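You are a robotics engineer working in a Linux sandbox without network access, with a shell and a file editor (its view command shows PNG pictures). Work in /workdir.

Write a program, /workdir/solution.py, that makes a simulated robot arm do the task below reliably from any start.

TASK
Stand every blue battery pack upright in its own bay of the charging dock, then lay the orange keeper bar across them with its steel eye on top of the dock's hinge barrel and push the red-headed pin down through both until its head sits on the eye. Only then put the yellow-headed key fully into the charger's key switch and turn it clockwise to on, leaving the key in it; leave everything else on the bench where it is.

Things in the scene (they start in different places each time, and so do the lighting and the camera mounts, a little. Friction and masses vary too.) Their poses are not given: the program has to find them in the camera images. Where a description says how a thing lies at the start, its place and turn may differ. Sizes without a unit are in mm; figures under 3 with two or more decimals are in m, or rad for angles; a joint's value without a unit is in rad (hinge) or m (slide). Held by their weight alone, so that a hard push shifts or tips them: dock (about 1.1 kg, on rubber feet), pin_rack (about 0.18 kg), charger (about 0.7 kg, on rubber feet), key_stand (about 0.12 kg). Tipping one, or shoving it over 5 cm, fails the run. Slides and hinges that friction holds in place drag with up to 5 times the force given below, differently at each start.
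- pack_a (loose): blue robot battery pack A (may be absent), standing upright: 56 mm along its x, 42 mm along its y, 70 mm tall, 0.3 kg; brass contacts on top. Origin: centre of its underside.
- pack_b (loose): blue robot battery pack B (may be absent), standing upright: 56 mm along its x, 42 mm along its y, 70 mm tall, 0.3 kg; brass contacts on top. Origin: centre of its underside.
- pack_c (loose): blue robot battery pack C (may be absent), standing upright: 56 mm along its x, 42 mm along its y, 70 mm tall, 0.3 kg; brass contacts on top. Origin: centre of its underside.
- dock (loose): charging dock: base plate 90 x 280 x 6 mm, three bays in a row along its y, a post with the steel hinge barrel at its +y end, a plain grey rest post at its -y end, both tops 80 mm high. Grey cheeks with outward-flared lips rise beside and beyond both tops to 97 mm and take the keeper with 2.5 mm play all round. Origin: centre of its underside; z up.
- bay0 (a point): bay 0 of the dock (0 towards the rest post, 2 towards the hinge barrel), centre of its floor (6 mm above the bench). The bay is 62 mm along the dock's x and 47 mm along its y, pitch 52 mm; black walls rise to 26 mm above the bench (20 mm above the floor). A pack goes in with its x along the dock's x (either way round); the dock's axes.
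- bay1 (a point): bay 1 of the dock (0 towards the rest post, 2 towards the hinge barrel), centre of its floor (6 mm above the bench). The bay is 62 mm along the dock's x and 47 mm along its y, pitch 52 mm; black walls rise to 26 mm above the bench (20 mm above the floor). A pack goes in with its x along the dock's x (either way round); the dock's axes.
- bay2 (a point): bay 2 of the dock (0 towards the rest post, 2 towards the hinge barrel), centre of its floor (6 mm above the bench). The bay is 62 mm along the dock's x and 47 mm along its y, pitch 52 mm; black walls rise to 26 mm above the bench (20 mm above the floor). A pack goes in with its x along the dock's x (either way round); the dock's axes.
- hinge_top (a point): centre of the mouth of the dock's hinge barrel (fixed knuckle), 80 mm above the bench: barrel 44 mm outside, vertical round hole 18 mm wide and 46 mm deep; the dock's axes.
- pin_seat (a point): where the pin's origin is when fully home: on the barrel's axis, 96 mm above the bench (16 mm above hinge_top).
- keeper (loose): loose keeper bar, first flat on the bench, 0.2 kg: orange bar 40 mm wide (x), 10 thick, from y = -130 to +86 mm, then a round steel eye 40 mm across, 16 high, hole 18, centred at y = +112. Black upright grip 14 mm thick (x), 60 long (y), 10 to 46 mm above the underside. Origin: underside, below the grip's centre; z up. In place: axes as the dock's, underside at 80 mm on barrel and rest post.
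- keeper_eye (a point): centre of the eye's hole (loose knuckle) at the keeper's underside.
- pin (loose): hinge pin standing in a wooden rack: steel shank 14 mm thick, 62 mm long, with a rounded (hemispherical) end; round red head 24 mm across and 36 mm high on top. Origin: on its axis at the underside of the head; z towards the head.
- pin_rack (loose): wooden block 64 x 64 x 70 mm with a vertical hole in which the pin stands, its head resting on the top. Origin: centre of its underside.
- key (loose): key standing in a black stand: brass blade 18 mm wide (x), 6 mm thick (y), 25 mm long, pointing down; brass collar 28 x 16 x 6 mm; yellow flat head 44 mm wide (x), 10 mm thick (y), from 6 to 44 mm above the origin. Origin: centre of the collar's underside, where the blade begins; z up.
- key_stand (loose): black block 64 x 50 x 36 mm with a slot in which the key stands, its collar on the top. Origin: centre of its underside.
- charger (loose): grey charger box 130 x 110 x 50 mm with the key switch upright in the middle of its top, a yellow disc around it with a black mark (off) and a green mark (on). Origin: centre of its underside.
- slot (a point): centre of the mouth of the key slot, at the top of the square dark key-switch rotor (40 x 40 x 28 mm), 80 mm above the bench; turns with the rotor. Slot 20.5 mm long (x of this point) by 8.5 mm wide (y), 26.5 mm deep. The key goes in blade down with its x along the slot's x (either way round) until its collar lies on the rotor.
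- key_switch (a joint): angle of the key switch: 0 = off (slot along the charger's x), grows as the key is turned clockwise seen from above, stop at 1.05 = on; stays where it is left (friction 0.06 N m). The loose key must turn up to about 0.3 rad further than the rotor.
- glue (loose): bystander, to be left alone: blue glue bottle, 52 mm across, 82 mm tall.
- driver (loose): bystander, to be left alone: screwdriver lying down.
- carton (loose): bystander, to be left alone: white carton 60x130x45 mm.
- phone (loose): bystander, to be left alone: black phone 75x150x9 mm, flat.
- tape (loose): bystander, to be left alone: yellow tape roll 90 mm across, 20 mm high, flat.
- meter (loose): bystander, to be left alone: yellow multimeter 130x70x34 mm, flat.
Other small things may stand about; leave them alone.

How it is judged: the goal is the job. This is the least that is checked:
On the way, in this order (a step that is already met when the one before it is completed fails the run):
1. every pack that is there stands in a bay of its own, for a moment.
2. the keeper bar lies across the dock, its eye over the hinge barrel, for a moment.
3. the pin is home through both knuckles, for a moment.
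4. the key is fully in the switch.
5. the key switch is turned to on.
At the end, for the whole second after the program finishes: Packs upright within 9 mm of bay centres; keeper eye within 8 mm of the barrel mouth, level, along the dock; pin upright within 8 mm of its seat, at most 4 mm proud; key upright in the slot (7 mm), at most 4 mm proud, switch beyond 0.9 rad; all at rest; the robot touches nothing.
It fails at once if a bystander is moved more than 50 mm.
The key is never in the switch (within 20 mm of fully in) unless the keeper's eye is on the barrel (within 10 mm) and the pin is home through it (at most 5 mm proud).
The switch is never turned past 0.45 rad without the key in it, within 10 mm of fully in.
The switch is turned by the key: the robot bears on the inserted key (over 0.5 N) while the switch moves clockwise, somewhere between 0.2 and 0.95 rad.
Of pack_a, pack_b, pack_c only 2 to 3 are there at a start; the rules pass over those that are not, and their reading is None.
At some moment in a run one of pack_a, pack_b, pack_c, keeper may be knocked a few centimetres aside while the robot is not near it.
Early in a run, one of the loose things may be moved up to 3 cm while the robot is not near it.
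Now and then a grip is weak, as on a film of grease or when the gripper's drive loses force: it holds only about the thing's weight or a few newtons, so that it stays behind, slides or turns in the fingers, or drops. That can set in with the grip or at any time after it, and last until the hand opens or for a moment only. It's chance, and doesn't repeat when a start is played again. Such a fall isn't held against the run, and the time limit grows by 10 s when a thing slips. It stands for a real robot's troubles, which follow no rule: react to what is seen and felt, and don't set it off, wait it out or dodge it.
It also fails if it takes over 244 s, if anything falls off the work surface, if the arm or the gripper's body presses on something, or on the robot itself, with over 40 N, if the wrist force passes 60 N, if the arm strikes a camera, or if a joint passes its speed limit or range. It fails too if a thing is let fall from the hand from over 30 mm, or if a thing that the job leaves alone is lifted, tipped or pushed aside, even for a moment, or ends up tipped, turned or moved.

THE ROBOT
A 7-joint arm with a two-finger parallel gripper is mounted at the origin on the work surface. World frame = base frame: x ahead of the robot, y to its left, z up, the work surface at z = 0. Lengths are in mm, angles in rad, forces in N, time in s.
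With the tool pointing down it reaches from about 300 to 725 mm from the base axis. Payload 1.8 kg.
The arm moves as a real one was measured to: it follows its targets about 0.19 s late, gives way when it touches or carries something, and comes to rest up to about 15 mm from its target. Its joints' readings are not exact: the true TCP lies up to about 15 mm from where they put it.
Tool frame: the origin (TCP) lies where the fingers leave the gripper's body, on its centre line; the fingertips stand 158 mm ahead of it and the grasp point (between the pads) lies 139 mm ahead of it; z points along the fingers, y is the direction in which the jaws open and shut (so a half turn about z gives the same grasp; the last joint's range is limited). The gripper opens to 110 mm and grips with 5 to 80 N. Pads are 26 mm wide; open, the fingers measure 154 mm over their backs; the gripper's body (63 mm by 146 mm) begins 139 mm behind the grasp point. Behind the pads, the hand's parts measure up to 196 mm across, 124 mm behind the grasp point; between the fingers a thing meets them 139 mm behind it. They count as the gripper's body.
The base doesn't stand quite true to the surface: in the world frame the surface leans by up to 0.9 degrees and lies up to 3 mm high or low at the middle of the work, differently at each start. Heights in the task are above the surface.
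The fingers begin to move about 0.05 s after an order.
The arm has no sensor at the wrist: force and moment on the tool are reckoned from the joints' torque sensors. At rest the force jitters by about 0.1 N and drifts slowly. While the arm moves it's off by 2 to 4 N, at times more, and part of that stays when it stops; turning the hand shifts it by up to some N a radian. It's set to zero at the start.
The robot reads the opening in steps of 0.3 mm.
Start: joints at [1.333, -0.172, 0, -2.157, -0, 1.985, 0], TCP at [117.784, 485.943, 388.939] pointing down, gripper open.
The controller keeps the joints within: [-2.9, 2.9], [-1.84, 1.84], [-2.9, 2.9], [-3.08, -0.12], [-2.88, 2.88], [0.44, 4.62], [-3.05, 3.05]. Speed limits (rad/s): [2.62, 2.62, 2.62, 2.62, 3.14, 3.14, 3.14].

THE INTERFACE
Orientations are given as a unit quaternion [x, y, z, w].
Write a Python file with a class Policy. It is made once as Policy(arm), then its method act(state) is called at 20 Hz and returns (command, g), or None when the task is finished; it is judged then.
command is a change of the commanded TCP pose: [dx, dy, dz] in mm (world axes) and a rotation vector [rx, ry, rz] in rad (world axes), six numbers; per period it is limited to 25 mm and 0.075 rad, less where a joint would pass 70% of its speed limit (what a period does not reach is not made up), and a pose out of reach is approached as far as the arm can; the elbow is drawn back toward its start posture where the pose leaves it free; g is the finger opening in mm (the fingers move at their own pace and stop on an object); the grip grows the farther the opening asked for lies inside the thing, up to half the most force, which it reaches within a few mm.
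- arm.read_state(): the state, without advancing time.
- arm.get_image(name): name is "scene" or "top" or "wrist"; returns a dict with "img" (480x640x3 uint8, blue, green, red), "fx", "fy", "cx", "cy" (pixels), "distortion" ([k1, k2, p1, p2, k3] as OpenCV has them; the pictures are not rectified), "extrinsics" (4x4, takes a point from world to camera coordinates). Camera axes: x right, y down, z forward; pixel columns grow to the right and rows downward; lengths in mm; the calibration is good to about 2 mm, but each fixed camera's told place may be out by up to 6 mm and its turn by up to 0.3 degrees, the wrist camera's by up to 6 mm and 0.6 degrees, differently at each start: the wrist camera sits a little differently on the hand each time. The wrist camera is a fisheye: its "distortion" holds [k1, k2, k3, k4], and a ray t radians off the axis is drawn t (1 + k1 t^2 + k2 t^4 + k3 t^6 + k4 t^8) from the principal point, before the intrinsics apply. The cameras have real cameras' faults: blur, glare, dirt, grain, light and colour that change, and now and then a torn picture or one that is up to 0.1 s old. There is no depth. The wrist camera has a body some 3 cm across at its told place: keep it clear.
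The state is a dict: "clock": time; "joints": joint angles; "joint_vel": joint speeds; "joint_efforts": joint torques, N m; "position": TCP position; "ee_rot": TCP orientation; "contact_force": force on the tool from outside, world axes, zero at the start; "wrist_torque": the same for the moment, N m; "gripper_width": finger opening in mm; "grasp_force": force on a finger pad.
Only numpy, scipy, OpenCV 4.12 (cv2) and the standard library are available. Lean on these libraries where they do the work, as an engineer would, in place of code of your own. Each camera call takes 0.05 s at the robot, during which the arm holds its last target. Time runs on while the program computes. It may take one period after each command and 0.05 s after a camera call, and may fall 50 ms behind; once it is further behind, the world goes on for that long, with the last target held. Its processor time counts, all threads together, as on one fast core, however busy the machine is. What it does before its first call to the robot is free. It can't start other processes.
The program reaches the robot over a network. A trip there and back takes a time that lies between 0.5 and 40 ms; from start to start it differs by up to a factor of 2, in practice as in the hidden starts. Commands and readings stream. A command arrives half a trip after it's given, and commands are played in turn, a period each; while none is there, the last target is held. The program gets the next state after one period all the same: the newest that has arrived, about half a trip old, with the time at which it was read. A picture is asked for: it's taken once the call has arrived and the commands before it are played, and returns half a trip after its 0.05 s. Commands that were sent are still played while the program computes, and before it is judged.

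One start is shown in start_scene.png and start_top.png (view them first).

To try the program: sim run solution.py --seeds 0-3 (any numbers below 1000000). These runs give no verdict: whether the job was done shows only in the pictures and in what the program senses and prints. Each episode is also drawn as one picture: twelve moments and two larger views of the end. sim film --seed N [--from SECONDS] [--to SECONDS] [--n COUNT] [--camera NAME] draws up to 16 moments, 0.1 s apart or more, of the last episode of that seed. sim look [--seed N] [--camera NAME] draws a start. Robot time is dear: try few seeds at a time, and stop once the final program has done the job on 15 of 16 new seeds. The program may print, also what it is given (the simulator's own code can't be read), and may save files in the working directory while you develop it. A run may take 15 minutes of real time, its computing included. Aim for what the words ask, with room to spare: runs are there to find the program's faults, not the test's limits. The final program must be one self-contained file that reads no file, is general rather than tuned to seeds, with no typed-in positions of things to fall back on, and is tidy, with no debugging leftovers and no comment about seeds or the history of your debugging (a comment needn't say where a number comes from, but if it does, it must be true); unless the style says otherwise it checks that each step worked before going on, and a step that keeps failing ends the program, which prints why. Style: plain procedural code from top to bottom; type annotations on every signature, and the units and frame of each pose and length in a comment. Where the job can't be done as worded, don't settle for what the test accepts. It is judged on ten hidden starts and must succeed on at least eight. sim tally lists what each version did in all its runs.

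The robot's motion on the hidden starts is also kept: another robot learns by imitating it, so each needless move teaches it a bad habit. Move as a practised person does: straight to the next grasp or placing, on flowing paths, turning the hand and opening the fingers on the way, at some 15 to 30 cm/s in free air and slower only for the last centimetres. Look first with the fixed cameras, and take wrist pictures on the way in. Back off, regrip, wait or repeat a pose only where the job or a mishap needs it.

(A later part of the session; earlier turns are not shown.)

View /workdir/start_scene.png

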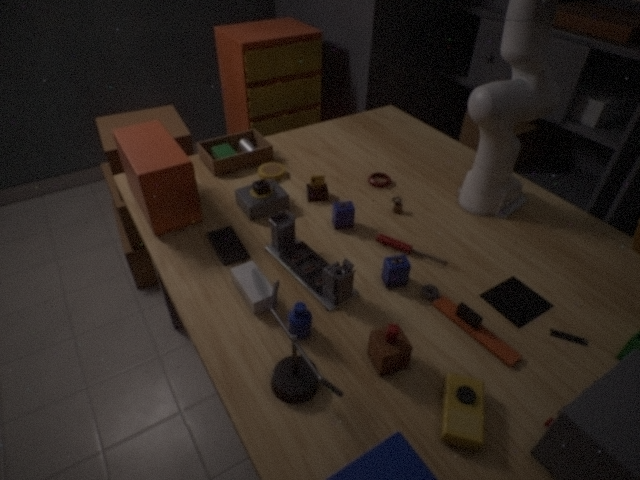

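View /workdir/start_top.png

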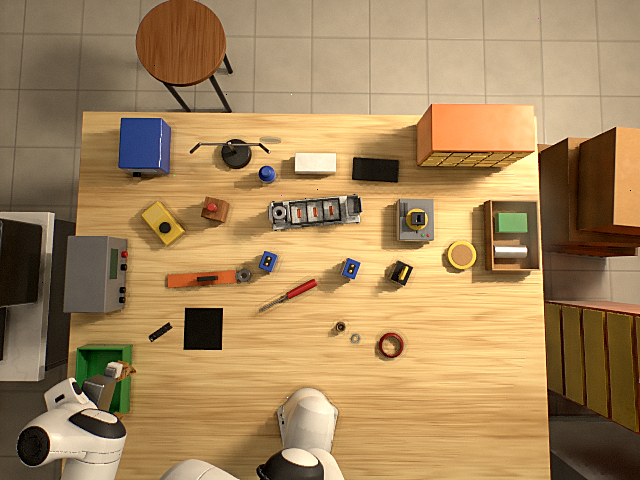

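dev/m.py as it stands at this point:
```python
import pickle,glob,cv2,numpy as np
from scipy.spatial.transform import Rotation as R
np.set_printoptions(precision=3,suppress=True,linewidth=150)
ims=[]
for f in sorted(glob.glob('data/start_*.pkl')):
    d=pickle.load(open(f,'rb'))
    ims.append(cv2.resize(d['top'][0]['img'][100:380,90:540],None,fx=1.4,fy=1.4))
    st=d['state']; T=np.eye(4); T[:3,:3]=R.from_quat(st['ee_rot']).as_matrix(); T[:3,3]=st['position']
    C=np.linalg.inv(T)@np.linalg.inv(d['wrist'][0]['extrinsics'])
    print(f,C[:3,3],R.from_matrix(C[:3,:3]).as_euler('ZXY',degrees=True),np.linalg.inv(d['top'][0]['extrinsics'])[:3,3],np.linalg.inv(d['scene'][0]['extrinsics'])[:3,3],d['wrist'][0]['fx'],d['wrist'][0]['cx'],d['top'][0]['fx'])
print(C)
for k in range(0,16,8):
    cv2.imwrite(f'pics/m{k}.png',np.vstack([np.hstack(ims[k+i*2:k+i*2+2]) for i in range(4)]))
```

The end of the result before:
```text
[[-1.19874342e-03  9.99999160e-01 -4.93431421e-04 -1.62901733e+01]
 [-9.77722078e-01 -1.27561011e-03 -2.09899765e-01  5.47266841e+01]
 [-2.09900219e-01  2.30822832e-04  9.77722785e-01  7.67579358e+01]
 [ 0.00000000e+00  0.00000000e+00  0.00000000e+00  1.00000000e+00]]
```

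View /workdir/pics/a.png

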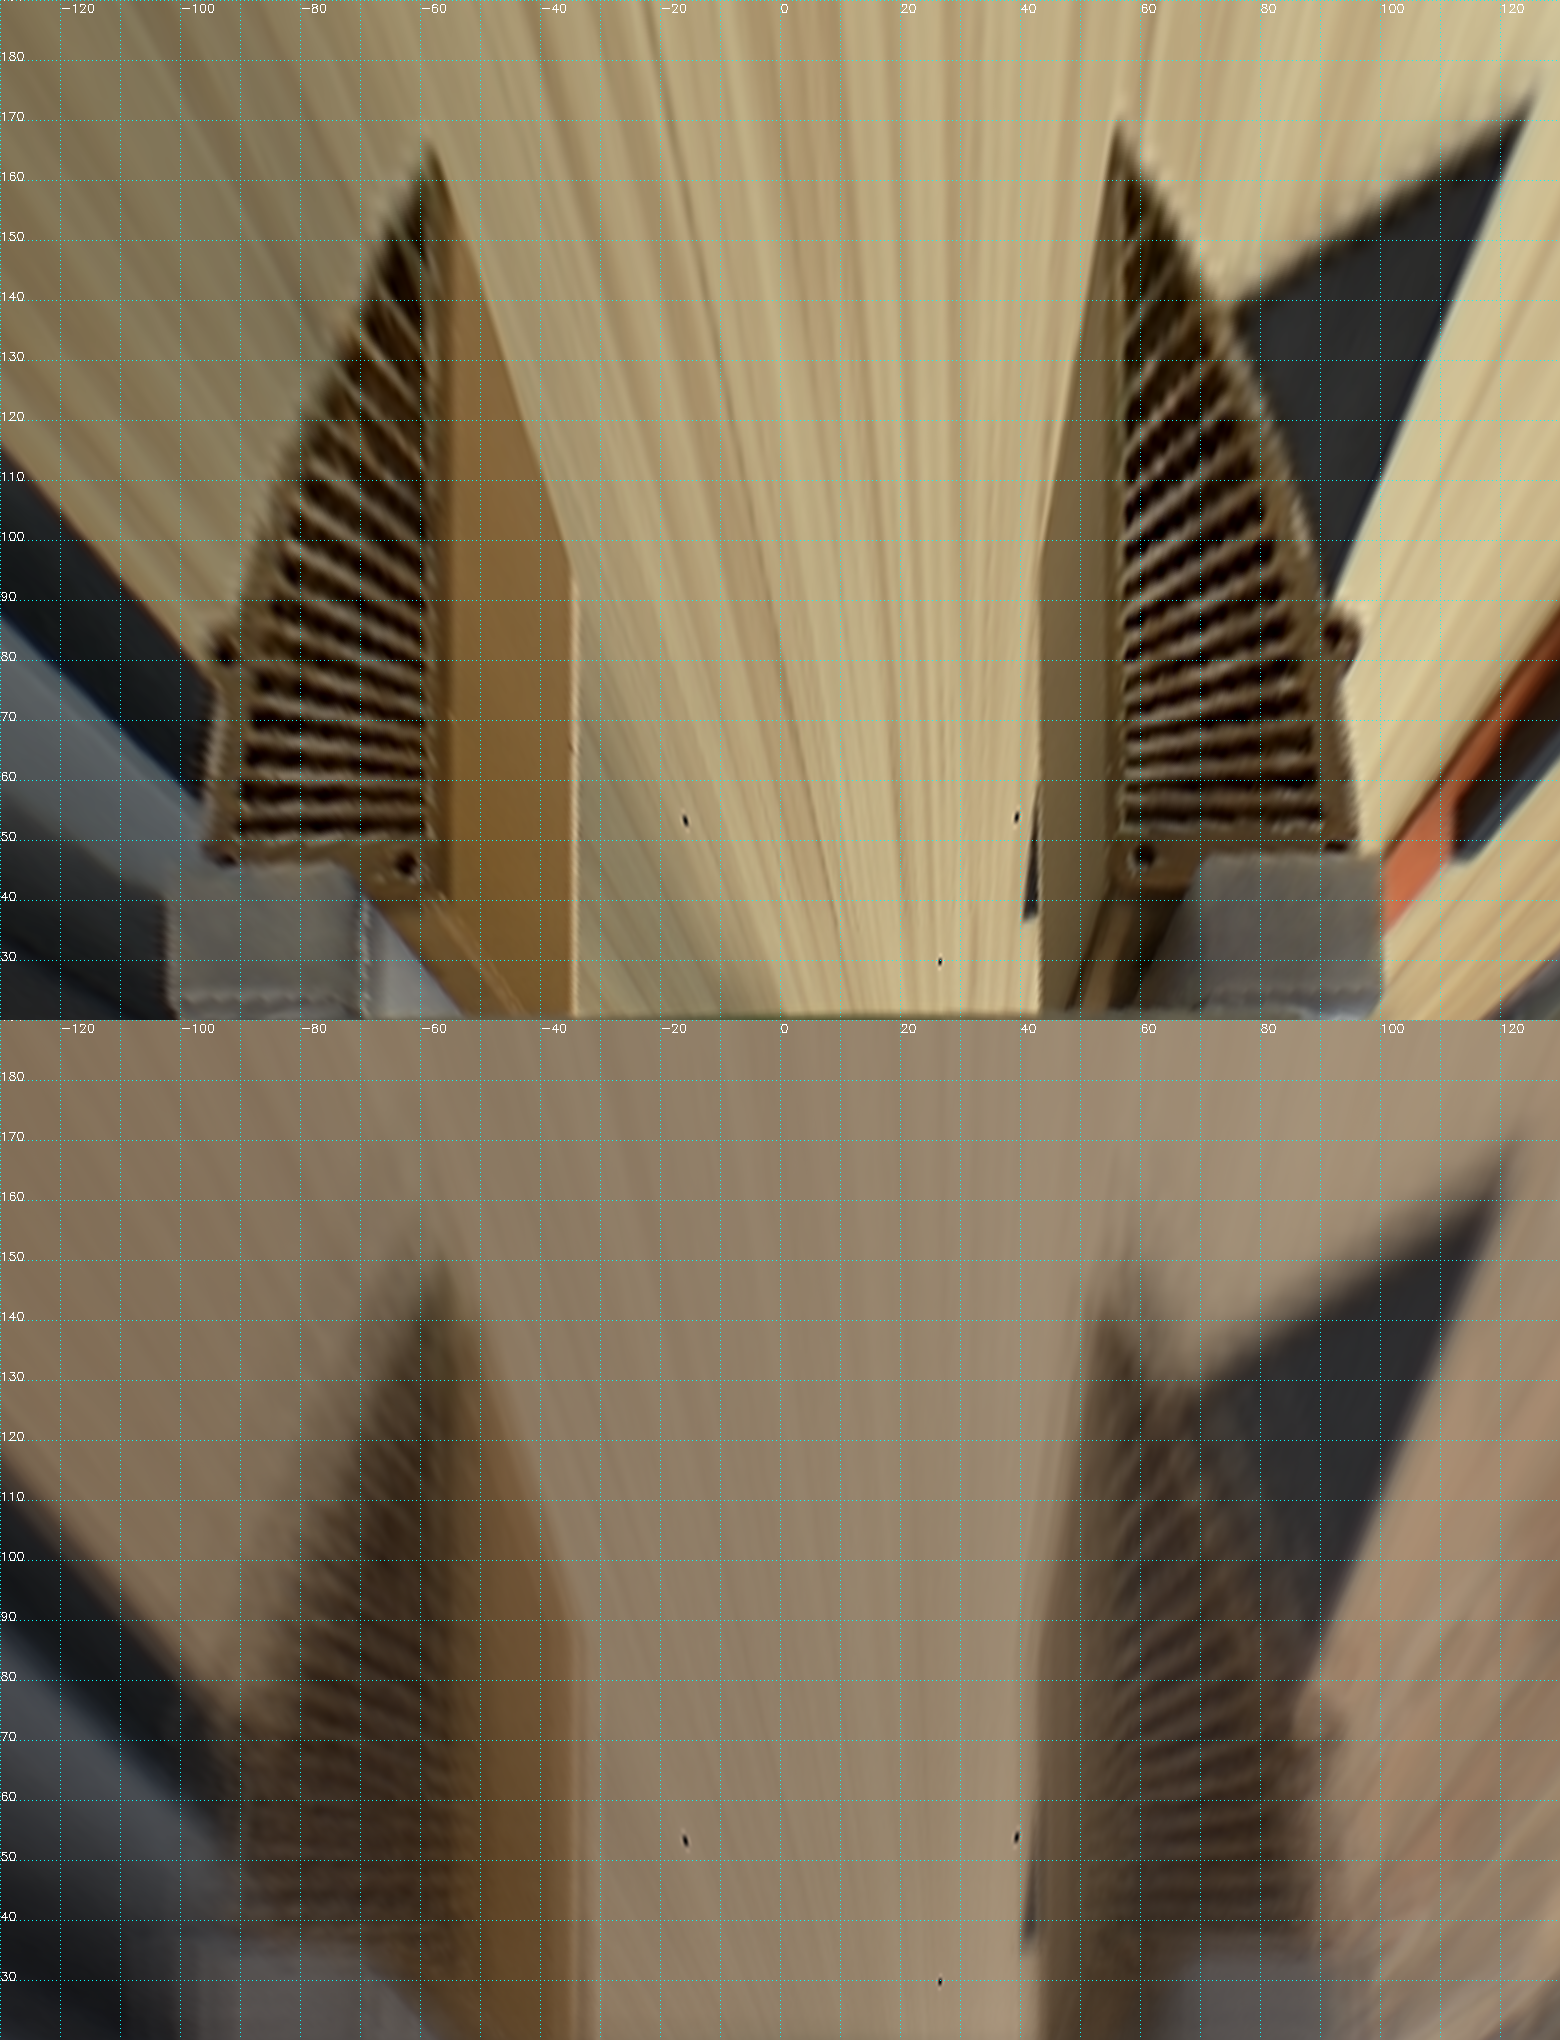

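```bash
cd /workdir; cat > dev/p1.py <<'E'
"""Load the charging dock, pin its keeper down and switch the charger on.

Units: mm, rad, s, N. A pose is a 4x4 matrix that takes a point from the frame of its thing to
the world frame (the robot's base frame, as the joints' readings give it), unless its comment
names another frame. Colours are blue, green, red.

The top camera finds the things; the wrist camera refines their poses on the way in, by fitting
the edges of a simple solid model. The whole job is one generator that yields a command a period.
"""
from __future__ import annotations

from dataclasses import dataclass, field
from typing import Any, Callable, Generator

import cv2
import numpy as np
from scipy.spatial.transform import Rotation

cv2.setNumThreads(1)

Array = np.ndarray
Command = tuple[Array, float]  # change of the TCP pose (mm, rad; world axes), finger opening (mm)
Steps = Generator[Command, None, Any]


# ---------------------------------------------------------------------------------- poses

def pose_of(position: Any = (0, 0, 0), turn: Any = (0, 0, 0)) -> Array:
    """The pose with this position (mm) and rotation vector (rad)."""
    pose = np.eye(4)
    pose[:3, :3] = cv2.Rodrigues(np.array(turn, float))[0]
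    pose[:3, 3] = position
    return pose


def apply(pose: Array, points: Any) -> Array:
    """Points (mm) taken from the pose's own frame to the frame it is given in."""
    return np.asarray(points, float) @ pose[:3, :3].T + pose[:3, 3]


def turn_between(start: Array, end: Array) -> Array:
    """Rotation vector (rad, in the frame both are given in) from one pose's axes to another's."""
    return Rotation.from_matrix(end[:3, :3] @ start[:3, :3].T).as_rotvec()


def difference(start: Array, end: Array) -> Array:
    """The shift (mm) and rotation vector (rad) that `nudged` needs to get from start to end."""
    return np.r_[end[:3, 3] - start[:3, 3], turn_between(start, end)]


def nudged(pose: Array, change: Any) -> Array:
    """The pose shifted (mm) and turned about its own origin (rad), along its parent's axes."""
    result = pose_of(pose[:3, 3] + change[:3], change[3:])
    result[:3, :3] = result[:3, :3] @ pose[:3, :3]
    return result


def yaw_of(pose: Array) -> float:
    """Heading of the pose's x axis (rad)."""
    return float(np.arctan2(pose[1, 0], pose[0, 0]))


def wrapped(angle: float, period: float = 2 * np.pi) -> float:
    """The angle (rad) brought to within half a period of zero."""
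    return (angle + period / 2) % period - period / 2


def unit(vectors: Array) -> Array:
    return vectors / np.maximum(np.linalg.norm(vectors, axis=-1, keepdims=True), 1e-9)


# --------------------------------------------------------------------------------- shapes

BENCH = (115, 160, 190)
BLACK = (35, 35, 35)
DARK = (62, 58, 55)
GREY = (122, 115, 110)
PLATE = (145, 145, 135)
STEEL = (160, 155, 150)
BLUE = (175, 75, 35)
ORANGE = (50, 100, 205)
COPPER = (60, 90, 165)
BRASS = (60, 125, 170)
RED = (50, 40, 185)
YELLOW = (50, 175, 190)
WOOD = (60, 80, 130)
FINGER = (40, 70, 100)

EDGE_STEP = 4.0  # mm between samples along an edge


@dataclass
class Shape:
    """Boxes and upright cylinders, in mm in the frame of their thing."""
    centre: Array
    half: Array
    is_round: Array
    colour: Array
    points: Array  # samples of the edges
    tangents: Array
    weights: Array  # how far each sample is trusted


def box(x: Any, y: Any, z: Any, colour: tuple, trust: float = 1.0) -> tuple:
    """A box; each extent (mm) is a (from, to) pair, or a size that is centred on the origin."""
    low, high = np.array([e if isinstance(e, tuple) else (-e / 2, e / 2) for e in (x, y, z)]).T
    return (low + high) / 2, (high - low) / 2, False, colour, trust


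def cylinder(x: float, y: float, across: float, z: tuple, colour: tuple,
             trust: float = 1.0) -> tuple:
    """An upright cylinder about (x, y) that spans z; all in mm."""
    half = np.array([across, across, z[1] - z[0]]) / 2
    return np.array([x, y, z[0] + half[2]]), half, True, colour, trust


def edge_samples(half: Array, is_round: bool) -> tuple[Array, Array]:
    """Points (mm from its centre) and directions on a solid's edges; of a thin one, the top's."""
    levels = (1,) if half[2] < 1 else (1, -1)
    if is_round:
        angle = np.linspace(0, 2 * np.pi, max(10, int(7 * half[0] / EDGE_STEP)), endpoint=False)
        cos, sin = np.cos(angle), np.sin(angle)
        return (np.vstack([np.c_[cos, sin, 0 * cos + level] * half for level in levels]),
                np.vstack([np.c_[-sin, cos, 0 * cos] for _ in levels]))
    points, tangents = [], []
    for axis in range(3):
        count = int(2 * half[axis] / EDGE_STEP)
        for corner in ((1, 1), (-1, 1), (1, -1), (-1, -1)):
            if axis == 2 or corner[1] in levels:
                for along in (np.arange(count) + 0.5) * 2 / max(count, 1) - 1:
                    points.append(np.insert(np.array(corner, float), axis, along) * half)
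                    tangents.append(np.eye(3)[axis])
    return np.reshape(points, (-1, 3)), np.reshape(tangents, (-1, 3))


def shape_of(*solids: tuple) -> Shape:
    centre, half, is_round, colour, trust = (np.array(column) for column in zip(*solids))
    points, tangents, weights = [], [], []
    for i in np.flatnonzero(trust):
        on_edges, along = edge_samples(half[i], is_round[i])
        points.append(on_edges + centre[i])
        tangents.append(along)
        weights.append(np.full(len(along), trust[i]))
    return Shape(centre, half, is_round, colour.astype(float),
                 np.vstack(points), np.vstack(tangents), np.concatenate(weights))


BAY_Y = (-52.0, 0.0, 52.0)  # mm, dock frame
HINGE_Y = 112.0  # mm, dock frame and keeper frame

PACK = shape_of(box(56, 42, (0, 70), BLUE), box(32, 20, (70, 70.4), BLACK),
                cylinder(-9.5, 0, 9, (70, 71.5), BRASS), cylinder(9.5, 0, 9, (70, 71.5), BRASS))
DOCK = shape_of(
    box(90, 280, (0, 6), PLATE),
    *(box(x, 161, (6, 26), BLACK) for x in ((-36, -31), (31, 36))),
    *(box(62, (y - 2.5, y + 2.5), (6, 26), BLACK) for y in (-78, -26, 26, 78)),
    *(box(30, (y - 6, y + 6), (6, 6.4), COPPER) for y in BAY_Y),
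    box(50, (87, 137), (6, 60), GREY, 0), box(50, (-135, -90), (6, 80), GREY, 0),
    cylinder(0, HINGE_Y, 44, (34, 80), STEEL), cylinder(0, HINGE_Y, 18, (80, 80.2), BLACK),
    *(box(x, y, (70, 97), GREY, 0) for x in ((-32, -23), (23, 32)) for y in ((92, 132), (-130, -92))),
    *(box(44, y, (70, 97), GREY, 0) for y in ((135, 144), (-142, -133))))
KEEPER = shape_of(box(40, (-130, 86), (0, 10), ORANGE), box(14, 60, (10, 46), BLACK),
                  box(20, (86, 96), (0, 10), STEEL, 0), cylinder(0, HINGE_Y, 40, (0, 16), STEEL),
                  cylinder(0, HINGE_Y, 18, (16, 16.2), DARK))
PIN = shape_of(cylinder(0, 0, 24, (0, 36), RED), cylinder(0, 0, 14, (-58, 0), STEEL, 0.5))
RACK = shape_of(box(64, 64, (-70, 0), WOOD), cylinder(0, 0, 24, (0, 36), RED))
KEY_SOLIDS = (box(44, 10, (6, 44), YELLOW), box(28, 16, (0, 6), BRASS, 0.5))
KEY = shape_of(*KEY_SOLIDS, box(18, 6, (-25, 0), BRASS, 0.5))
STAND = shape_of(box(64, 50, (-36, 0), BLACK), *KEY_SOLIDS)
CHARGER = shape_of(box(130, 110, (-80, -30), GREY), cylinder(0, 0, 68, (-30, -29.5), YELLOW),
                   box(40, 40, (-28, 0), DARK), box(20.5, 8.5, (0, 0.2), BLACK))


def cast(shape: Shape, pose: Array, eye: Array, rays: Array) -> tuple[Array, Array]:
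    """Distance (mm) and colour at which unit rays from the eye meet the shape at this pose."""
    start = ((eye - pose[:3, 3]) @ pose[:3, :3] - shape.centre).astype(np.float32)
    half = shape.half.astype(np.float32)
    rays = (rays @ pose[:3, :3] + 1e-7).astype(np.float32)
    enter, leave = [], []
    for axis in range(3):
        pace = 1 / rays[:, axis, None]
        middle, reach = -start[:, axis] * pace, half[:, axis] * np.abs(pace)
        enter.append(middle - reach)
        leave.append(middle + reach)
    side_in, side_out = np.maximum(enter[0], enter[1]), np.minimum(leave[0], leave[1])
    if shape.is_round.any():
        x, y = start[shape.is_round, 0], start[shape.is_round, 1]
        dx, dy = rays[:, 0, None], rays[:, 1, None]
        flat = dx * dx + dy * dy
        inside = half[shape.is_round, 0] ** 2 * flat - (x * dy - y * dx) ** 2
        middle, reach = -(x * dx + y * dy) / flat, np.sign(inside) * np.sqrt(np.abs(inside)) / flat
        side_in[:, shape.is_round], side_out[:, shape.is_round] = middle - reach, middle + reach
    near = np.maximum(side_in, enter[2])
    near[(near > np.minimum(side_out, leave[2])) | (near < 0)] = np.inf
    each, solid = np.arange(len(rays)), near.argmin(axis=1)
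    upward = np.where(enter[2][each, solid] > side_in[each, solid], pose[2, 2] ** 2,
                      1 - pose[2, 2] ** 2)
    return near[each, solid], shape.colour[solid] * (0.7 + 0.3 * upward[:, None])


def cast_all(scene: list[tuple[Shape, Array]], eye: Array, rays: Array) -> tuple[Array, Array]:
    """As `cast`, for several shapes at their poses, against the bench."""
    distance, colour = np.full(len(rays), np.inf), np.tile(np.array(BENCH, float), (len(rays), 1))
    for shape, pose in scene:
        hit, shade = cast(shape, pose, eye, rays)
        nearer = hit < distance
        distance[nearer], colour[nearer] = hit[nearer], shade[nearer]
    return distance, colour


# ------------------------------------------------------------------------------- pictures

# Brightness, red against green, yellow against blue; shadows change mostly the first.
OPPONENT = np.array([[0.25, 0.25, 0.25], [0, -1, 1], [-1, 0.5, 0.5]], np.float32)


@dataclass
class Picture:
    image: Array  # opponent colours
    lens: dict  # the camera's calibration, as the arm tells it
    camera: Array  # pose of the camera
    clear: Array  # per pixel: not hidden by the hand


def picture_of(shot: dict, camera: Array) -> Picture:
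    image = cv2.transform(shot["img"].astype(np.float32), OPPONENT)
    return Picture(image, shot, camera, np.ones(image.shape[:2], np.uint8))


def project(picture: Picture, points: Array) -> Array:
    """Pixels (column, row) of points given in the frame that the camera's pose is given in."""
    x, y, z = np.moveaxis((points - picture.camera[:3, 3]) @ picture.camera[:3, :3], -1, 0)
    lens, k = picture.lens, picture.lens["distortion"]
    radius = np.hypot(x, y) + 1e-9
    if len(k) == 4:
        off_axis, terms = np.arctan2(radius, z), (k[3], k[2], k[1], k[0], 1)
    else:
        off_axis, terms = radius / z, (k[4], k[1], k[0], 1)
    scale = off_axis * np.polyval(terms, off_axis ** 2) / radius
    return np.stack([lens["fx"] * x * scale + lens["cx"], lens["fy"] * y * scale + lens["cy"]], -1)


def sample(image: Array, pixels: Array) -> Array:
    """The image at a 2D array of pixels; zero outside it."""
    return cv2.remap(image, pixels.astype(np.float32), None, cv2.INTER_LINEAR)


# --------------------------------------------------------------------------- edge fitting

@dataclass
class Edges:
    """Samples of the edges that should be in view, in the frame the camera's pose is given in."""
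    points: Array  # mm
    across: Array  # unit vectors across the edge and the line of sight
    contrast: Array  # change of opponent colour expected along `across`
    weights: Array


def edges_in_view(picture: Picture, shape: Shape, pose: Array,
                  others: list[tuple[Shape, Array]]) -> Edges:
    """The edges of the shape at this pose that neither it, the others nor the hand hide."""
    eye = picture.camera[:3, 3]
    points, tangents, weights = [shape.points], [shape.tangents], [shape.weights]
    for i in np.flatnonzero(shape.is_round & (shape.half[:, 2] > 5)):
        toward = ((eye - pose[:3, 3]) @ pose[:3, :3] - shape.centre[i]) * (1, 1, 0)
        aside = np.cross((0, 0, 1), unit(toward)) * shape.half[i, 0]
        heights = np.arange(2 - shape.half[i, 2], shape.half[i, 2], EDGE_STEP)
        for flank in (aside, -aside):
            points.append(shape.centre[i] + flank + np.outer(heights, (0, 0, 1)))
            tangents.append(np.tile((0, 0, 1), (len(heights), 1)))
            weights.append(np.ones(len(heights)))
    points, weights = apply(pose, np.vstack(points)), np.concatenate(weights)
    distance = np.linalg.norm(points - eye, axis=1)
    rays = (points - eye) / distance[:, None]
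    across = np.cross(np.vstack(tangents) @ pose[:3, :3].T, rays)
    weights = weights * np.linalg.norm(across, axis=1)
    scene = [(shape, pose), *others]
    keep = np.flatnonzero(sample(picture.clear, project(picture, points)[None])[0])
    keep = keep[cast_all(scene, eye, rays[keep])[0] > distance[keep] - 1.5]
    points, across, distance = points[keep], unit(across[keep]), distance[keep]
    pixel = (distance / picture.lens["fx"])[:, None]
    (hit_a, colour_a), (hit_b, colour_b) = (
        cast_all(scene, eye, unit(points + side * pixel * across - eye)) for side in (0.9, -0.9))
    contrast = (colour_a - colour_b) @ OPPONENT.T
    strength = np.linalg.norm(contrast, axis=1)
    good = (strength > 1) & (np.minimum(hit_a, hit_b) > distance - 12 * pixel[:, 0])
    weights = weights[keep] * np.clip(strength / 60, 0.2, 1)
    return Edges(points[good], across[good], contrast[good], weights[good])


def fit_edges(picture: Picture, edges: Edges, origin: Array, spread: Array,
              reach: int) -> tuple[Array, Array, float]:
    """Move the edges as one body onto those in the picture, from up to `reach` pixels away.

    Returns their shift (mm) and turn about the origin (rad), its covariance, and the share of
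    the edges that was found. `spread` is the standard deviation of the move before the fit.
    """
    if len(edges.points) < 12:
        return np.zeros(6), np.diag(spread ** 2), 0.0
    pixels = project(picture, edges.points)
    per_mm = np.stack([project(picture, edges.points + axis) - pixels for axis in np.eye(3)], -1)
    sight = unit(edges.points - picture.camera[:3, 3])
    along = unit(np.einsum("nij,nj->ni", per_mm, np.cross(edges.across, sight)))
    normal = np.c_[-along[:, 1], along[:, 0]]
    normal *= np.sign(np.einsum("ni,nij,nj->n", normal, per_mm, edges.across))[:, None]
    by_shift = np.einsum("ni,nij->nj", normal, per_mm)
    jacobian = np.c_[by_shift, np.cross(edges.points - origin, by_shift)]

    # How much the picture looks like the expected edge, at each offset along the normal.
    offsets = np.arange(-reach - 3, reach + 3.1, 0.5)
    line = pixels[:, None] + offsets[:, None] * normal[:, None]
    profile = sum(sample(picture.image, line + side * along[:, None]) for side in (-1, 0, 1)) / 3
    slope = profile[:, 4:] + profile[:, 3:-1] - profile[:, 1:-3] - profile[:, :-4]
    offsets = offsets[2:-2]
    size = np.linalg.norm(slope, axis=2)
    response = np.einsum("nkc,nc->nk", slope, unit(edges.contrast))
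    vague = np.linalg.norm(edges.contrast, axis=1) < 35
    response = np.where(vague[:, None], size, np.maximum(response, 0) ** 2 / (size + 1e-6))
    response *= sample(picture.clear, line[:, 2:-2])
    floor = np.percentile(size, 35) + 1
    salience = response ** 2 / (response ** 2 + (2.5 * floor) ** 2)
    before, here, after = response[:, :-2], response[:, 1:-1], response[:, 2:]
    peak_at = offsets[1:-1] + 0.25 * (after - before) / np.maximum(2 * here - before - after, 1e-6)
    peak = np.where((here > before) & (here >= after), here, 0)
    each = np.arange(len(pixels))

    # The best of a grid of shifts across the line of sight, then robust least squares.
    sideways = np.linalg.svd(sight.mean(axis=0)[None])[2][1:]
    grid = np.mgrid[1 - reach:reach, 1 - reach:reach].reshape(2, -1).T
    shifts = grid @ sideways / np.median(np.linalg.norm(by_shift, axis=1))
    column = np.clip(np.rint(2 * (by_shift @ shifts.T - offsets[0])), 0, len(offsets) - 1)
    likeness = salience * np.sqrt(response / (response.max(axis=1, keepdims=True) + 1e-6))
    best = (edges.weights @ likeness[each[:, None], column.astype(int)]).argmax()
    change = np.r_[shifts[best], 0, 0, 0]
    for width in (2.5, 2.0, 1.5, 1.2, 1.0, 0.8, 0.8):
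        miss = peak_at - (jacobian @ change)[:, None]
        chosen = (peak * np.exp(-0.5 * (miss / (1.3 * width)) ** 2)).argmax(axis=1)
        found = (salience[each, chosen + 1] * (peak[each, chosen] > 0)
                 / (1 + (miss[each, chosen] / width) ** 4))
        weighted = jacobian.T * edges.weights * found
        covariance = np.linalg.inv(weighted @ jacobian + np.diag(spread ** -2.0))
        change = covariance @ weighted @ np.where(found > 0, peak_at[each, chosen], 0)
    return change, covariance, float(edges.weights @ found / edges.weights.sum())


def fit(picture: Picture, shape: Shape, pose: Array, others: list[tuple[Shape, Array]],
        spread: Array, reach: int = 6) -> tuple[Array, Array, float]:
    """The shape's pose near this one, its covariance, and the share of its edges found."""
    for _ in range(2):
        edges = edges_in_view(picture, shape, pose, others)
        change, covariance, share = fit_edges(picture, edges, pose[:3, 3], spread, reach)
        pose, reach = nudged(pose, change), 3
        if np.abs(change / (2, 2, 4, 0.03, 0.03, 0.03)).max() < 1:
            break
    return pose, covariance, share


# ------------------------------------------------------------------------------ searching

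def outline(shape: Shape, pose: Array) -> Array:
    """The corners (mm) of the boxes around the solids of the shape at this pose."""
    corners = np.mgrid[-1:2:2, -1:2:2, -1:2:2].reshape(3, -1).T
    return apply(pose, (shape.centre[:, None] + corners * shape.half[:, None]).reshape(-1, 3))


def search(picture: Picture, shape: Shape, pose: Array, window: tuple[float, float],
           turns: Array, cell: float, count: int = 1) -> list[tuple[float, Array]]:
    """The best matches (correlation, pose) of the shape within `window` (mm; x, y) of this pose.

    It is tried at each of the turns (rad about the vertical), on a level grid of `cell` mm.
    """
    corners, eye = outline(shape, pose), picture.camera[:3, 3]
    middle = np.r_[pose[:2, 3], 0.7 * corners[:, 2].max()]
    radius = int(np.linalg.norm(corners[:, :2] - middle[:2], axis=1).max() / cell) + 4
    span = np.ceil(np.array(window) / cell).astype(int)

    def level_grid(rows: int, columns: int) -> Array:
        return middle + cell * np.moveaxis(
            np.mgrid[-rows:rows + 1, -columns:columns + 1, 0:1][..., 0], 0, -1)

    rays = unit(level_grid(radius, radius) - eye)
    distance, colour = cast_all([(shape, pose)], eye, rays.reshape(-1, 3))
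    template = cv2.GaussianBlur((colour @ OPPONENT.T).astype(np.float32).reshape(rays.shape),
                                (3, 3), 0.7)
    mask = np.isfinite(distance).reshape(rays.shape[:2]).astype(np.uint8)
    mask = cv2.dilate(mask, cv2.getStructuringElement(cv2.MORPH_ELLIPSE, (5, 5)))
    pixels = project(picture, level_grid(*(span + radius)))
    view, clear = sample(picture.image, pixels), sample(picture.clear, pixels) > 0
    if clear.mean() < 0.3:
        return []
    view[~clear] = np.median(view[clear][::7], axis=0)
    view = cv2.GaussianBlur(view, (3, 3), 0.6) - view.mean(axis=(0, 1))
    power = (view ** 2).sum(axis=2)
    valid = np.s_[radius:-radius, radius:-radius]
    scores = []
    for turn in turns:
        warp = cv2.getRotationMatrix2D((radius, radius), np.degrees(turn), 1)
        inside = cv2.warpAffine(mask, warp, mask.shape).astype(np.float32)
        pattern = cv2.warpAffine(template, warp, mask.shape)
        pattern = (pattern - pattern[inside > 0].mean(axis=0)) * inside[..., None]
        inside /= inside.sum()
        variance = (cv2.filter2D(power, -1, inside)[valid]
                    - (cv2.filter2D(view, -1, inside)[valid] ** 2).sum(axis=2))
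        norm = np.sqrt((variance + 40) * (pattern ** 2).sum() / inside.max())
        scores.append(cv2.matchTemplate(view, pattern, cv2.TM_CCORR) / norm)
    score, turn_at = np.max(scores, axis=0), np.argmax(scores, axis=0)
    matches = []
    for _ in range(count):
        row, column = np.unravel_index(score.argmax(), score.shape)
        shift = (np.array([row, column]) - span) * cell
        matches.append((float(score[row, column]),
                        nudged(pose, np.r_[shift, 0, 0, 0, turns[turn_at[row, column]]])))
        cv2.circle(score, (int(column), int(row)), int(40 / cell), -1, -1)
    return matches
E
cat > dev/t1.py <<'E'
import sys,pickle,glob,time; sys.path.insert(0,'dev')
from p1 import *
np.set_printoptions(precision=1,suppress=True,linewidth=170)
S=dict(pack=(PACK,0,np.pi,12,5),dock=(DOCK,0,2*np.pi,48,2),keeper=(KEEPER,0,2*np.pi,48,2),rack=(RACK,70,np.pi/2,6,3),stand=(STAND,36,np.pi,12,3),charger=(CHARGER,80,np.pi,16,2))
for f in sorted(glob.glob('data/start_*.pkl')):
    d=pickle.load(open(f,'rb')); sh=d['top'][0]; pic=picture_of(sh,np.linalg.inv(sh['extrinsics']))
    print(f)
    for n,(s,z,per,k,c) in S.items():
        t=time.process_time()
        m=search(pic,s,pose_of((450,0,z)),(300,600),np.arange(k)*per/k,5,c); t1=time.process_time()
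        o=''
        for sc,p in m:
            p2,cov,share=fit(pic,s,p,[],np.array([10,10,1,.005,.005,.2]),3)
            o+=' | %.2f %.2f %4.0f %4.0f %4.0f'%(sc,share,*p2[:2,3],np.degrees(yaw_of(p2)))
        print('  %8s %3.0f %3.0f'%(n,(t1-t)*1e3,(time.process_time()-t1)*1e3),o)
E
OMP_NUM_THREADS=1 OPENBLAS_NUM_THREADS=1 python3 dev/t1.py
```

```text
data/start_000_1142.pkl
      pack 1134  33  | 0.87 0.86  504   77   13 | 0.86 0.84  482  -13   15 | 0.86 0.84  494 -147  170 | 0.65 0.25  740  132   34 | 0.50 0.21  658  -77    4
      dock 3608  41  | 0.67 0.57  636   44 -174 | 0.39 0.49  641   -7 -174
    keeper 5301  23  | 0.77 0.68  382  284 -122 | 0.53 0.16  652  175 -112
      rack 579  24  | 0.83 0.67  566  255   75 | 0.56 0.44  371  -45    3 | 0.50 0.30  364  -13   16
     stand 1153  25  | 0.71 0.76  325 -299   -2 | 0.44 0.28  485  -14   11 | 0.44 0.32  662  -76    7
   charger 1671  25  | 0.73 0.77  507 -332   -2 | 0.41 0.14  607  493   72
data/start_001_1143.pkl
      pack 1437  71  | 0.85 0.85  563 -137   -8 | 0.82 0.79  458   10   13 | 0.79 0.62  528  171   21 | 0.60 0.19  476  366   20 | 0.52 0.22  378  325  103
      dock 5020  44  | 0.68 0.63  708  -73   -7 | 0.42 0.51  702 -125  173
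    keeper 5409  26  | 0.76 0.69  482  357  105 | 0.47 0.09  533 -523 -153
      rack 604  21  | 0.56 0.61  382 -306   68 | 0.49 0.38  397  -13    2 | 0.45 0.26  380   55   31
     stand 1179  26  | 0.57 0.72  645  286  -19 | 0.48 0.27  233  455  125 | 0.45 0.35  296  353   90
   charger 1829  49  | 0.69 0.68  628 -302    6 | 0.48 0.33  258  329   -0
data/start_002_2244.pkl
      pack 1820  80  | 0.87 0.81  468   49  166 | 0.85 0.71  355 -241    4 | 0.65 0.20  739  118   27 | 0.59 0.25  466 -485   35 | 0.49 0.23  505 -201   81
      dock 5140  59  | 0.71 0.57  636   91   -6 | 0.54 0.45  641  143   -6
    keeper 5688  51  | 0.78 0.64  512  202  146 | 0.50 0.08  504 -560 -133
      rack 853  30  | 0.53 0.25  418  -50    5 | 0.48 0.23  557  279   57 | 0.47 0.20  405  -10   49
     stand 1229  28  | 0.61 0.70  575  403    7 | 0.48 0.35  466   56  166 | 0.45 0.21  460 -435  173
   charger 1692  24  | 0.70 0.79  558 -187  167 | 0.50 0.38  261  327   -0
data/start_003_2246.pkl
      pack 1165  34  | 0.89 0.64  395  143  163 | 0.88 0.89  439   17   16 | 0.84 0.85  536  -41   33 | 0.52 0.23  470  301   19 | 0.50 0.24  690 -166 -179
      dock 4001  43  | 0.71 0.71  678  -42    1 | 0.51 0.56  677   11    1
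    keeper 5650  25  | 0.79 0.78  424  411 -162 | 0.61 0.64  410  454   18
      rack 601  25  | 0.62 0.58  375 -304   69 | 0.55 0.31  353   17   22 | 0.51 0.26  343   71    2
     stand 1166  22  | 0.70 0.58  568  275   27 | 0.45 0.31  388  146  161 | 0.44 0.31  542  -39   28
   charger 1720  18  | 0.69 0.64  511 -310  170 | 0.49 0.35  258  318    0
data/start_004_2249.pkl
      pack 1157  41  | 0.90 0.72  414  131    2 | 0.87 0.86  414  -87   18 | 0.63 0.21  717  141   85 | 0.53 0.25  631 -186  175 | 0.53 0.20  415  430   79
      dock 3925  46  | 0.66 0.62  630  -60  177 | 0.38 0.53  627 -112  177
    keeper 5555  31  | 0.81 0.77  508  385   61 | 0.49 0.15  351   36  -23
      rack 614  26  | 0.69 0.71  515 -170   85 | 0.55 0.28  324  -66   66 | 0.52 0.39  338  -16   88
     stand 1283  27  | 0.73 0.64  493  281   19 | 0.47 0.33  418  131    1 | 0.46 0.28  411  -91   23
   charger 1697  24  | 0.74 0.67  455 -336  167 | 0.47 0.38  257  326   -0
data/start_005_2245.pkl
      pack 1165  44  | 0.88 0.83  479   38  153 | 0.87 0.82  439  -85   12 | 0.57 0.28  477 -466   34 | 0.56 0.23  752  131   30 | 0.51 0.21  414  179  171
      dock 4059  69  | 0.70 0.69  625   38   -6 | 0.52 0.54  630   90   -6
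    keeper 5628  26  | 0.88 0.84  441  291  171 | 0.57 0.66  448  335   -9
      rack 578  24  | 0.68 0.59  642  258    8 | 0.53 0.30  357    4   18 | 0.52 0.31  309 -273    1
     stand 1182  24  | 0.59 0.69  307 -306  172 | 0.48 0.29  717 -158   10 | 0.46 0.33  745 -250   18
   charger 1662  24  | 0.68 0.67  500 -343  171 | 0.50 0.32  253  329   -0
data/start_006_4015.pkl
      pack 1134  43  | 0.87 0.62  498 -245  139 | 0.83 0.57  483  214   50 | 0.67 0.17  727  160   46 | 0.57 0.21  460 -477   32 | 0.53 0.23  392  324  103
      dock 4345  69  | 0.64 0.49  534  -35   -2 | 0.39 0.37  536   17   -2
    keeper 5830  20  | 0.73 0.45  406  331 -167 | 0.54 0.22  368  477   15
      rack 666  26  | 0.64 0.40  340 -290   26 | 0.51 0.19  401   18   19 | 0.50 0.22  394   58   -4
     stand 1162  22  | 0.70 0.55  611  190   16 | 0.51 0.27  225  450  125 | 0.47 0.39  746 -219  161
   charger 1700  24  | 0.58 0.46  602 -386   -5 | 0.50 0.34  255  323    0
data/start_007_4201.pkl
      pack 1137  42  | 0.92 0.68  420  192   42 | 0.86 0.83  488   52   -3 | 0.66 0.23  696  147   41 | 0.54 0.18  513  304    4 | 0.53 0.19  414  320   80
      dock 3715  45  | 0.73 0.67  676  -78 -174 | 0.54 0.54  670  -26 -174
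    keeper 5331  22  | 0.82 0.75  517  295   75 | 0.51 0.13  639   74  -43
      rack 579  23  | 0.65 0.69  432 -424   -2 | 0.55 0.36  344  -19    1 | 0.52 0.32  342   30   -1
     stand 1124  25  | 0.70 0.72  536  416   24 | 0.51 0.39  428  199   42 | 0.50 0.24  229  448  126
   charger 1654  22  | 0.73 0.88  492 -180    6 | 0.50 0.33  254  322   -0
data/start_008_4204.pkl
      pack 1137  40  | 0.86 0.74  470 -157   12 | 0.85 0.80  493   80  154 | 0.79 0.80  433  -36    6 | 0.52 0.27  480 -472   31 | 0.49 0.23  667   -8    3
      dock 3661  47  | 0.61 0.69  649  113    4 | 0.44 0.51  646  165    4
    keeper 5630  31  | 0.83 0.74  349  290    6 | 0.47 0.17  240  452 -118
      rack 625  25  | 0.60 0.60  432 -304   76 | 0.47 0.22  352   14   28 | 0.42 0.23  359  163   10
     stand 1164  26  | 0.57 0.74  611  373   -5 | 0.45 0.40  492   88  153 | 0.42 0.20  461 -442   28
   charger 1748  38  | 0.69 0.72  615 -228   -3 | 0.51 0.36  255  321   -0
data/start_009_4207.pkl
      pack 1169  41  | 0.87 0.60  485  137  172 | 0.86 0.74  528  -11  137 | 0.80 0.56  517 -190  158 | 0.50 0.17  483  322  154 | 0.44 0.12  705 -131    2
      dock 4038  52  | 0.61 0.44  690   -7    4 | 0.41 0.34  694  -59 -176
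    keeper 5860  25  | 0.76 0.52  474  308 -118 | 0.54 0.25  350  100    8
      rack 643  32  | 0.56 0.30  400 -217   83 | 0.48 0.22  374    9   60 | 0.46 0.20  368   41   45
     stand 1180  22  | 0.79 0.56  620  194   16 | 0.45 0.31  756 -238  146 | 0.42 0.32  535  -11  135
   charger 1739  24  | 0.58 0.40  618 -376   12 | 0.39 0.25  266  329    1
data/start_010_5710.pkl
      pack 1159  41  | 0.89 0.72  436  136   20 | 0.85 0.83  453 -157   19 | 0.68 0.19  734  132   27 | 0.53 0.22  407  194  159 | 0.47 0.22  626 -134  175
      dock 3800  44  | 0.74 0.68  628   -9   -5 | 0.53 0.55  632   43   -5
    keeper 5455  24  | 0.83 0.81  400  313  176 | 0.54 0.66  403  358   -4
      rack 583  26  | 0.72 0.55  627  301   82 | 0.56 0.30  374   17    2 | 0.50 0.24  365   65   46
     stand 1150  27  | 0.60 0.62  418 -282   25 | 0.50 0.29  228  456  125 | 0.48 0.22  628 -129   -5
   charger 1665  18  | 0.74 0.70  600 -328   10 | 0.47 0.36  257  330   -0
data/start_011_6164.pkl
      pack 1239  41  | 0.88 0.78  481  137   42 | 0.83 0.84  475  -59   22 | 0.75 0.70  496 -171  158 | 0.65 0.24  733  126   40 | 0.50 0.29  655 -118    4
      dock 3840  45  | 0.68 0.66  640    4    3 | 0.46 0.51  637   56 -177
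    keeper 5407  18  | 0.79 0.73  427  243  -22 | 0.58 0.61  411  203  158
      rack 582  25  | 0.48 0.27  344   -8   13 | 0.46 0.27  459  285   71 | 0.45 0.24  358  -56   42
     stand 1151  25  | 0.54 0.60  638  277  153 | 0.47 0.37  484  147   45 | 0.45 0.26  498 -175  173
   charger 1642  17  | 0.64 0.63  620 -314   -5 | 0.40 0.28  246  321    1
data/start_012_6182.pkl
      pack 1147  41  | 0.89 0.85  444   96   31 | 0.88 0.72  407 -137  169 | 0.60 0.25  752  107   18 | 0.53 0.22  668 -129    3 | 0.52 0.19  464  388   62
      dock 3819  63  | 0.71 0.66  647   -6 -175 | 0.42 0.56  652  -58 -175
    keeper 6228  25  | 0.75 0.63  365  439 -117 | 0.52 0.14  648  127 -101
      rack 652  32  | 0.84 0.65  563  217    7 | 0.57 0.30  328   59   16 | 0.54 0.23  323   94    6
     stand 1238  22  | 0.81 0.61  434 -226   16 | 0.46 0.43  446  104   34 | 0.46 0.29  411 -137  168
   charger 1823  25  | 0.80 0.63  645 -285  171 | 0.49 0.36  259  329    0
data/start_013_6316.pkl
      pack 1854 100  | 0.89 0.71  418  188   33 | 0.84 0.80  442 -149   32 | 0.83 0.84  453   16    9 | 0.58 0.16  515 -441  146 | 0.50 0.18  362  257  157
      dock 5287  45  | 0.66 0.58  652  161   -3 | 0.48 0.12  699 -194  167
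    keeper 5890  38  | 0.82 0.62  409  363  161 | 0.54 0.26  464  521  -19
      rack 732  40  | 0.71 0.25  576  366   72 | 0.50 0.22  374   99   32 | 0.46 0.20  393   56   60
     stand 1319  34  | 0.61 0.56  466 -310  175 | 0.50 0.33  727  -93  162 | 0.46 0.18  535 -415  146
   charger 1888  29  | 0.69 0.58  647 -293  166 | 0.49 0.34  265  332    0
data/start_014_7338.pkl
      pack 1582  58  | 0.85 0.85  443  -74    2 | 0.82 0.77  372 -191  156 | 0.66 0.24  738  147   36 | 0.59 0.25  472 -477  147 | 0.57 0.23  377  217  165
      dock 3924  46  | 0.71 0.60  573    3    5 | 0.46 0.48  569   55    5
    keeper 5625  25  | 0.81 0.76  372  203 -106 | 0.49 0.09  497 -548 -133
      rack 589  28  | 0.77 0.48  612  263   46 | 0.52 0.27  345   -1   41 | 0.52 0.32  329   47   10
     stand 1160  22  | 0.67 0.69  379 -330    0 | 0.44 0.20  488 -432  147 | 0.40 0.25  212  352   90
   charger 1711  30  | 0.68 0.70  565 -353    7 | 0.48 0.31  251  327   -0
data/start_015_8033.pkl
      pack 1186  40  | 0.88 0.79  553 -159  163 | 0.87 0.83  495    4  169 | 0.69 0.22  721  139   33 | 0.48 0.27  615  -49  175 | 0.47 0.31  506 -312   86
      dock 3770  54  | 0.67 0.63  620   74   -6 | 0.41 0.48  625  126  174
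    keeper 5647  35  | 0.77 0.70  331  410  177 | 0.53 0.16  626  159  -99
      rack 624  27  | 0.68 0.42  551  298   25 | 0.51 0.25  412   67   56 | 0.44 0.24  347  491   -2
     stand 1174  26  | 0.65 0.55  367 -236   23 | 0.50 0.31  728 -198  170 | 0.50 0.36  746 -103  169
   charger 1915  24  | 0.69 0.69  553 -294   -4 | 0.43 0.39  254  328    0
```

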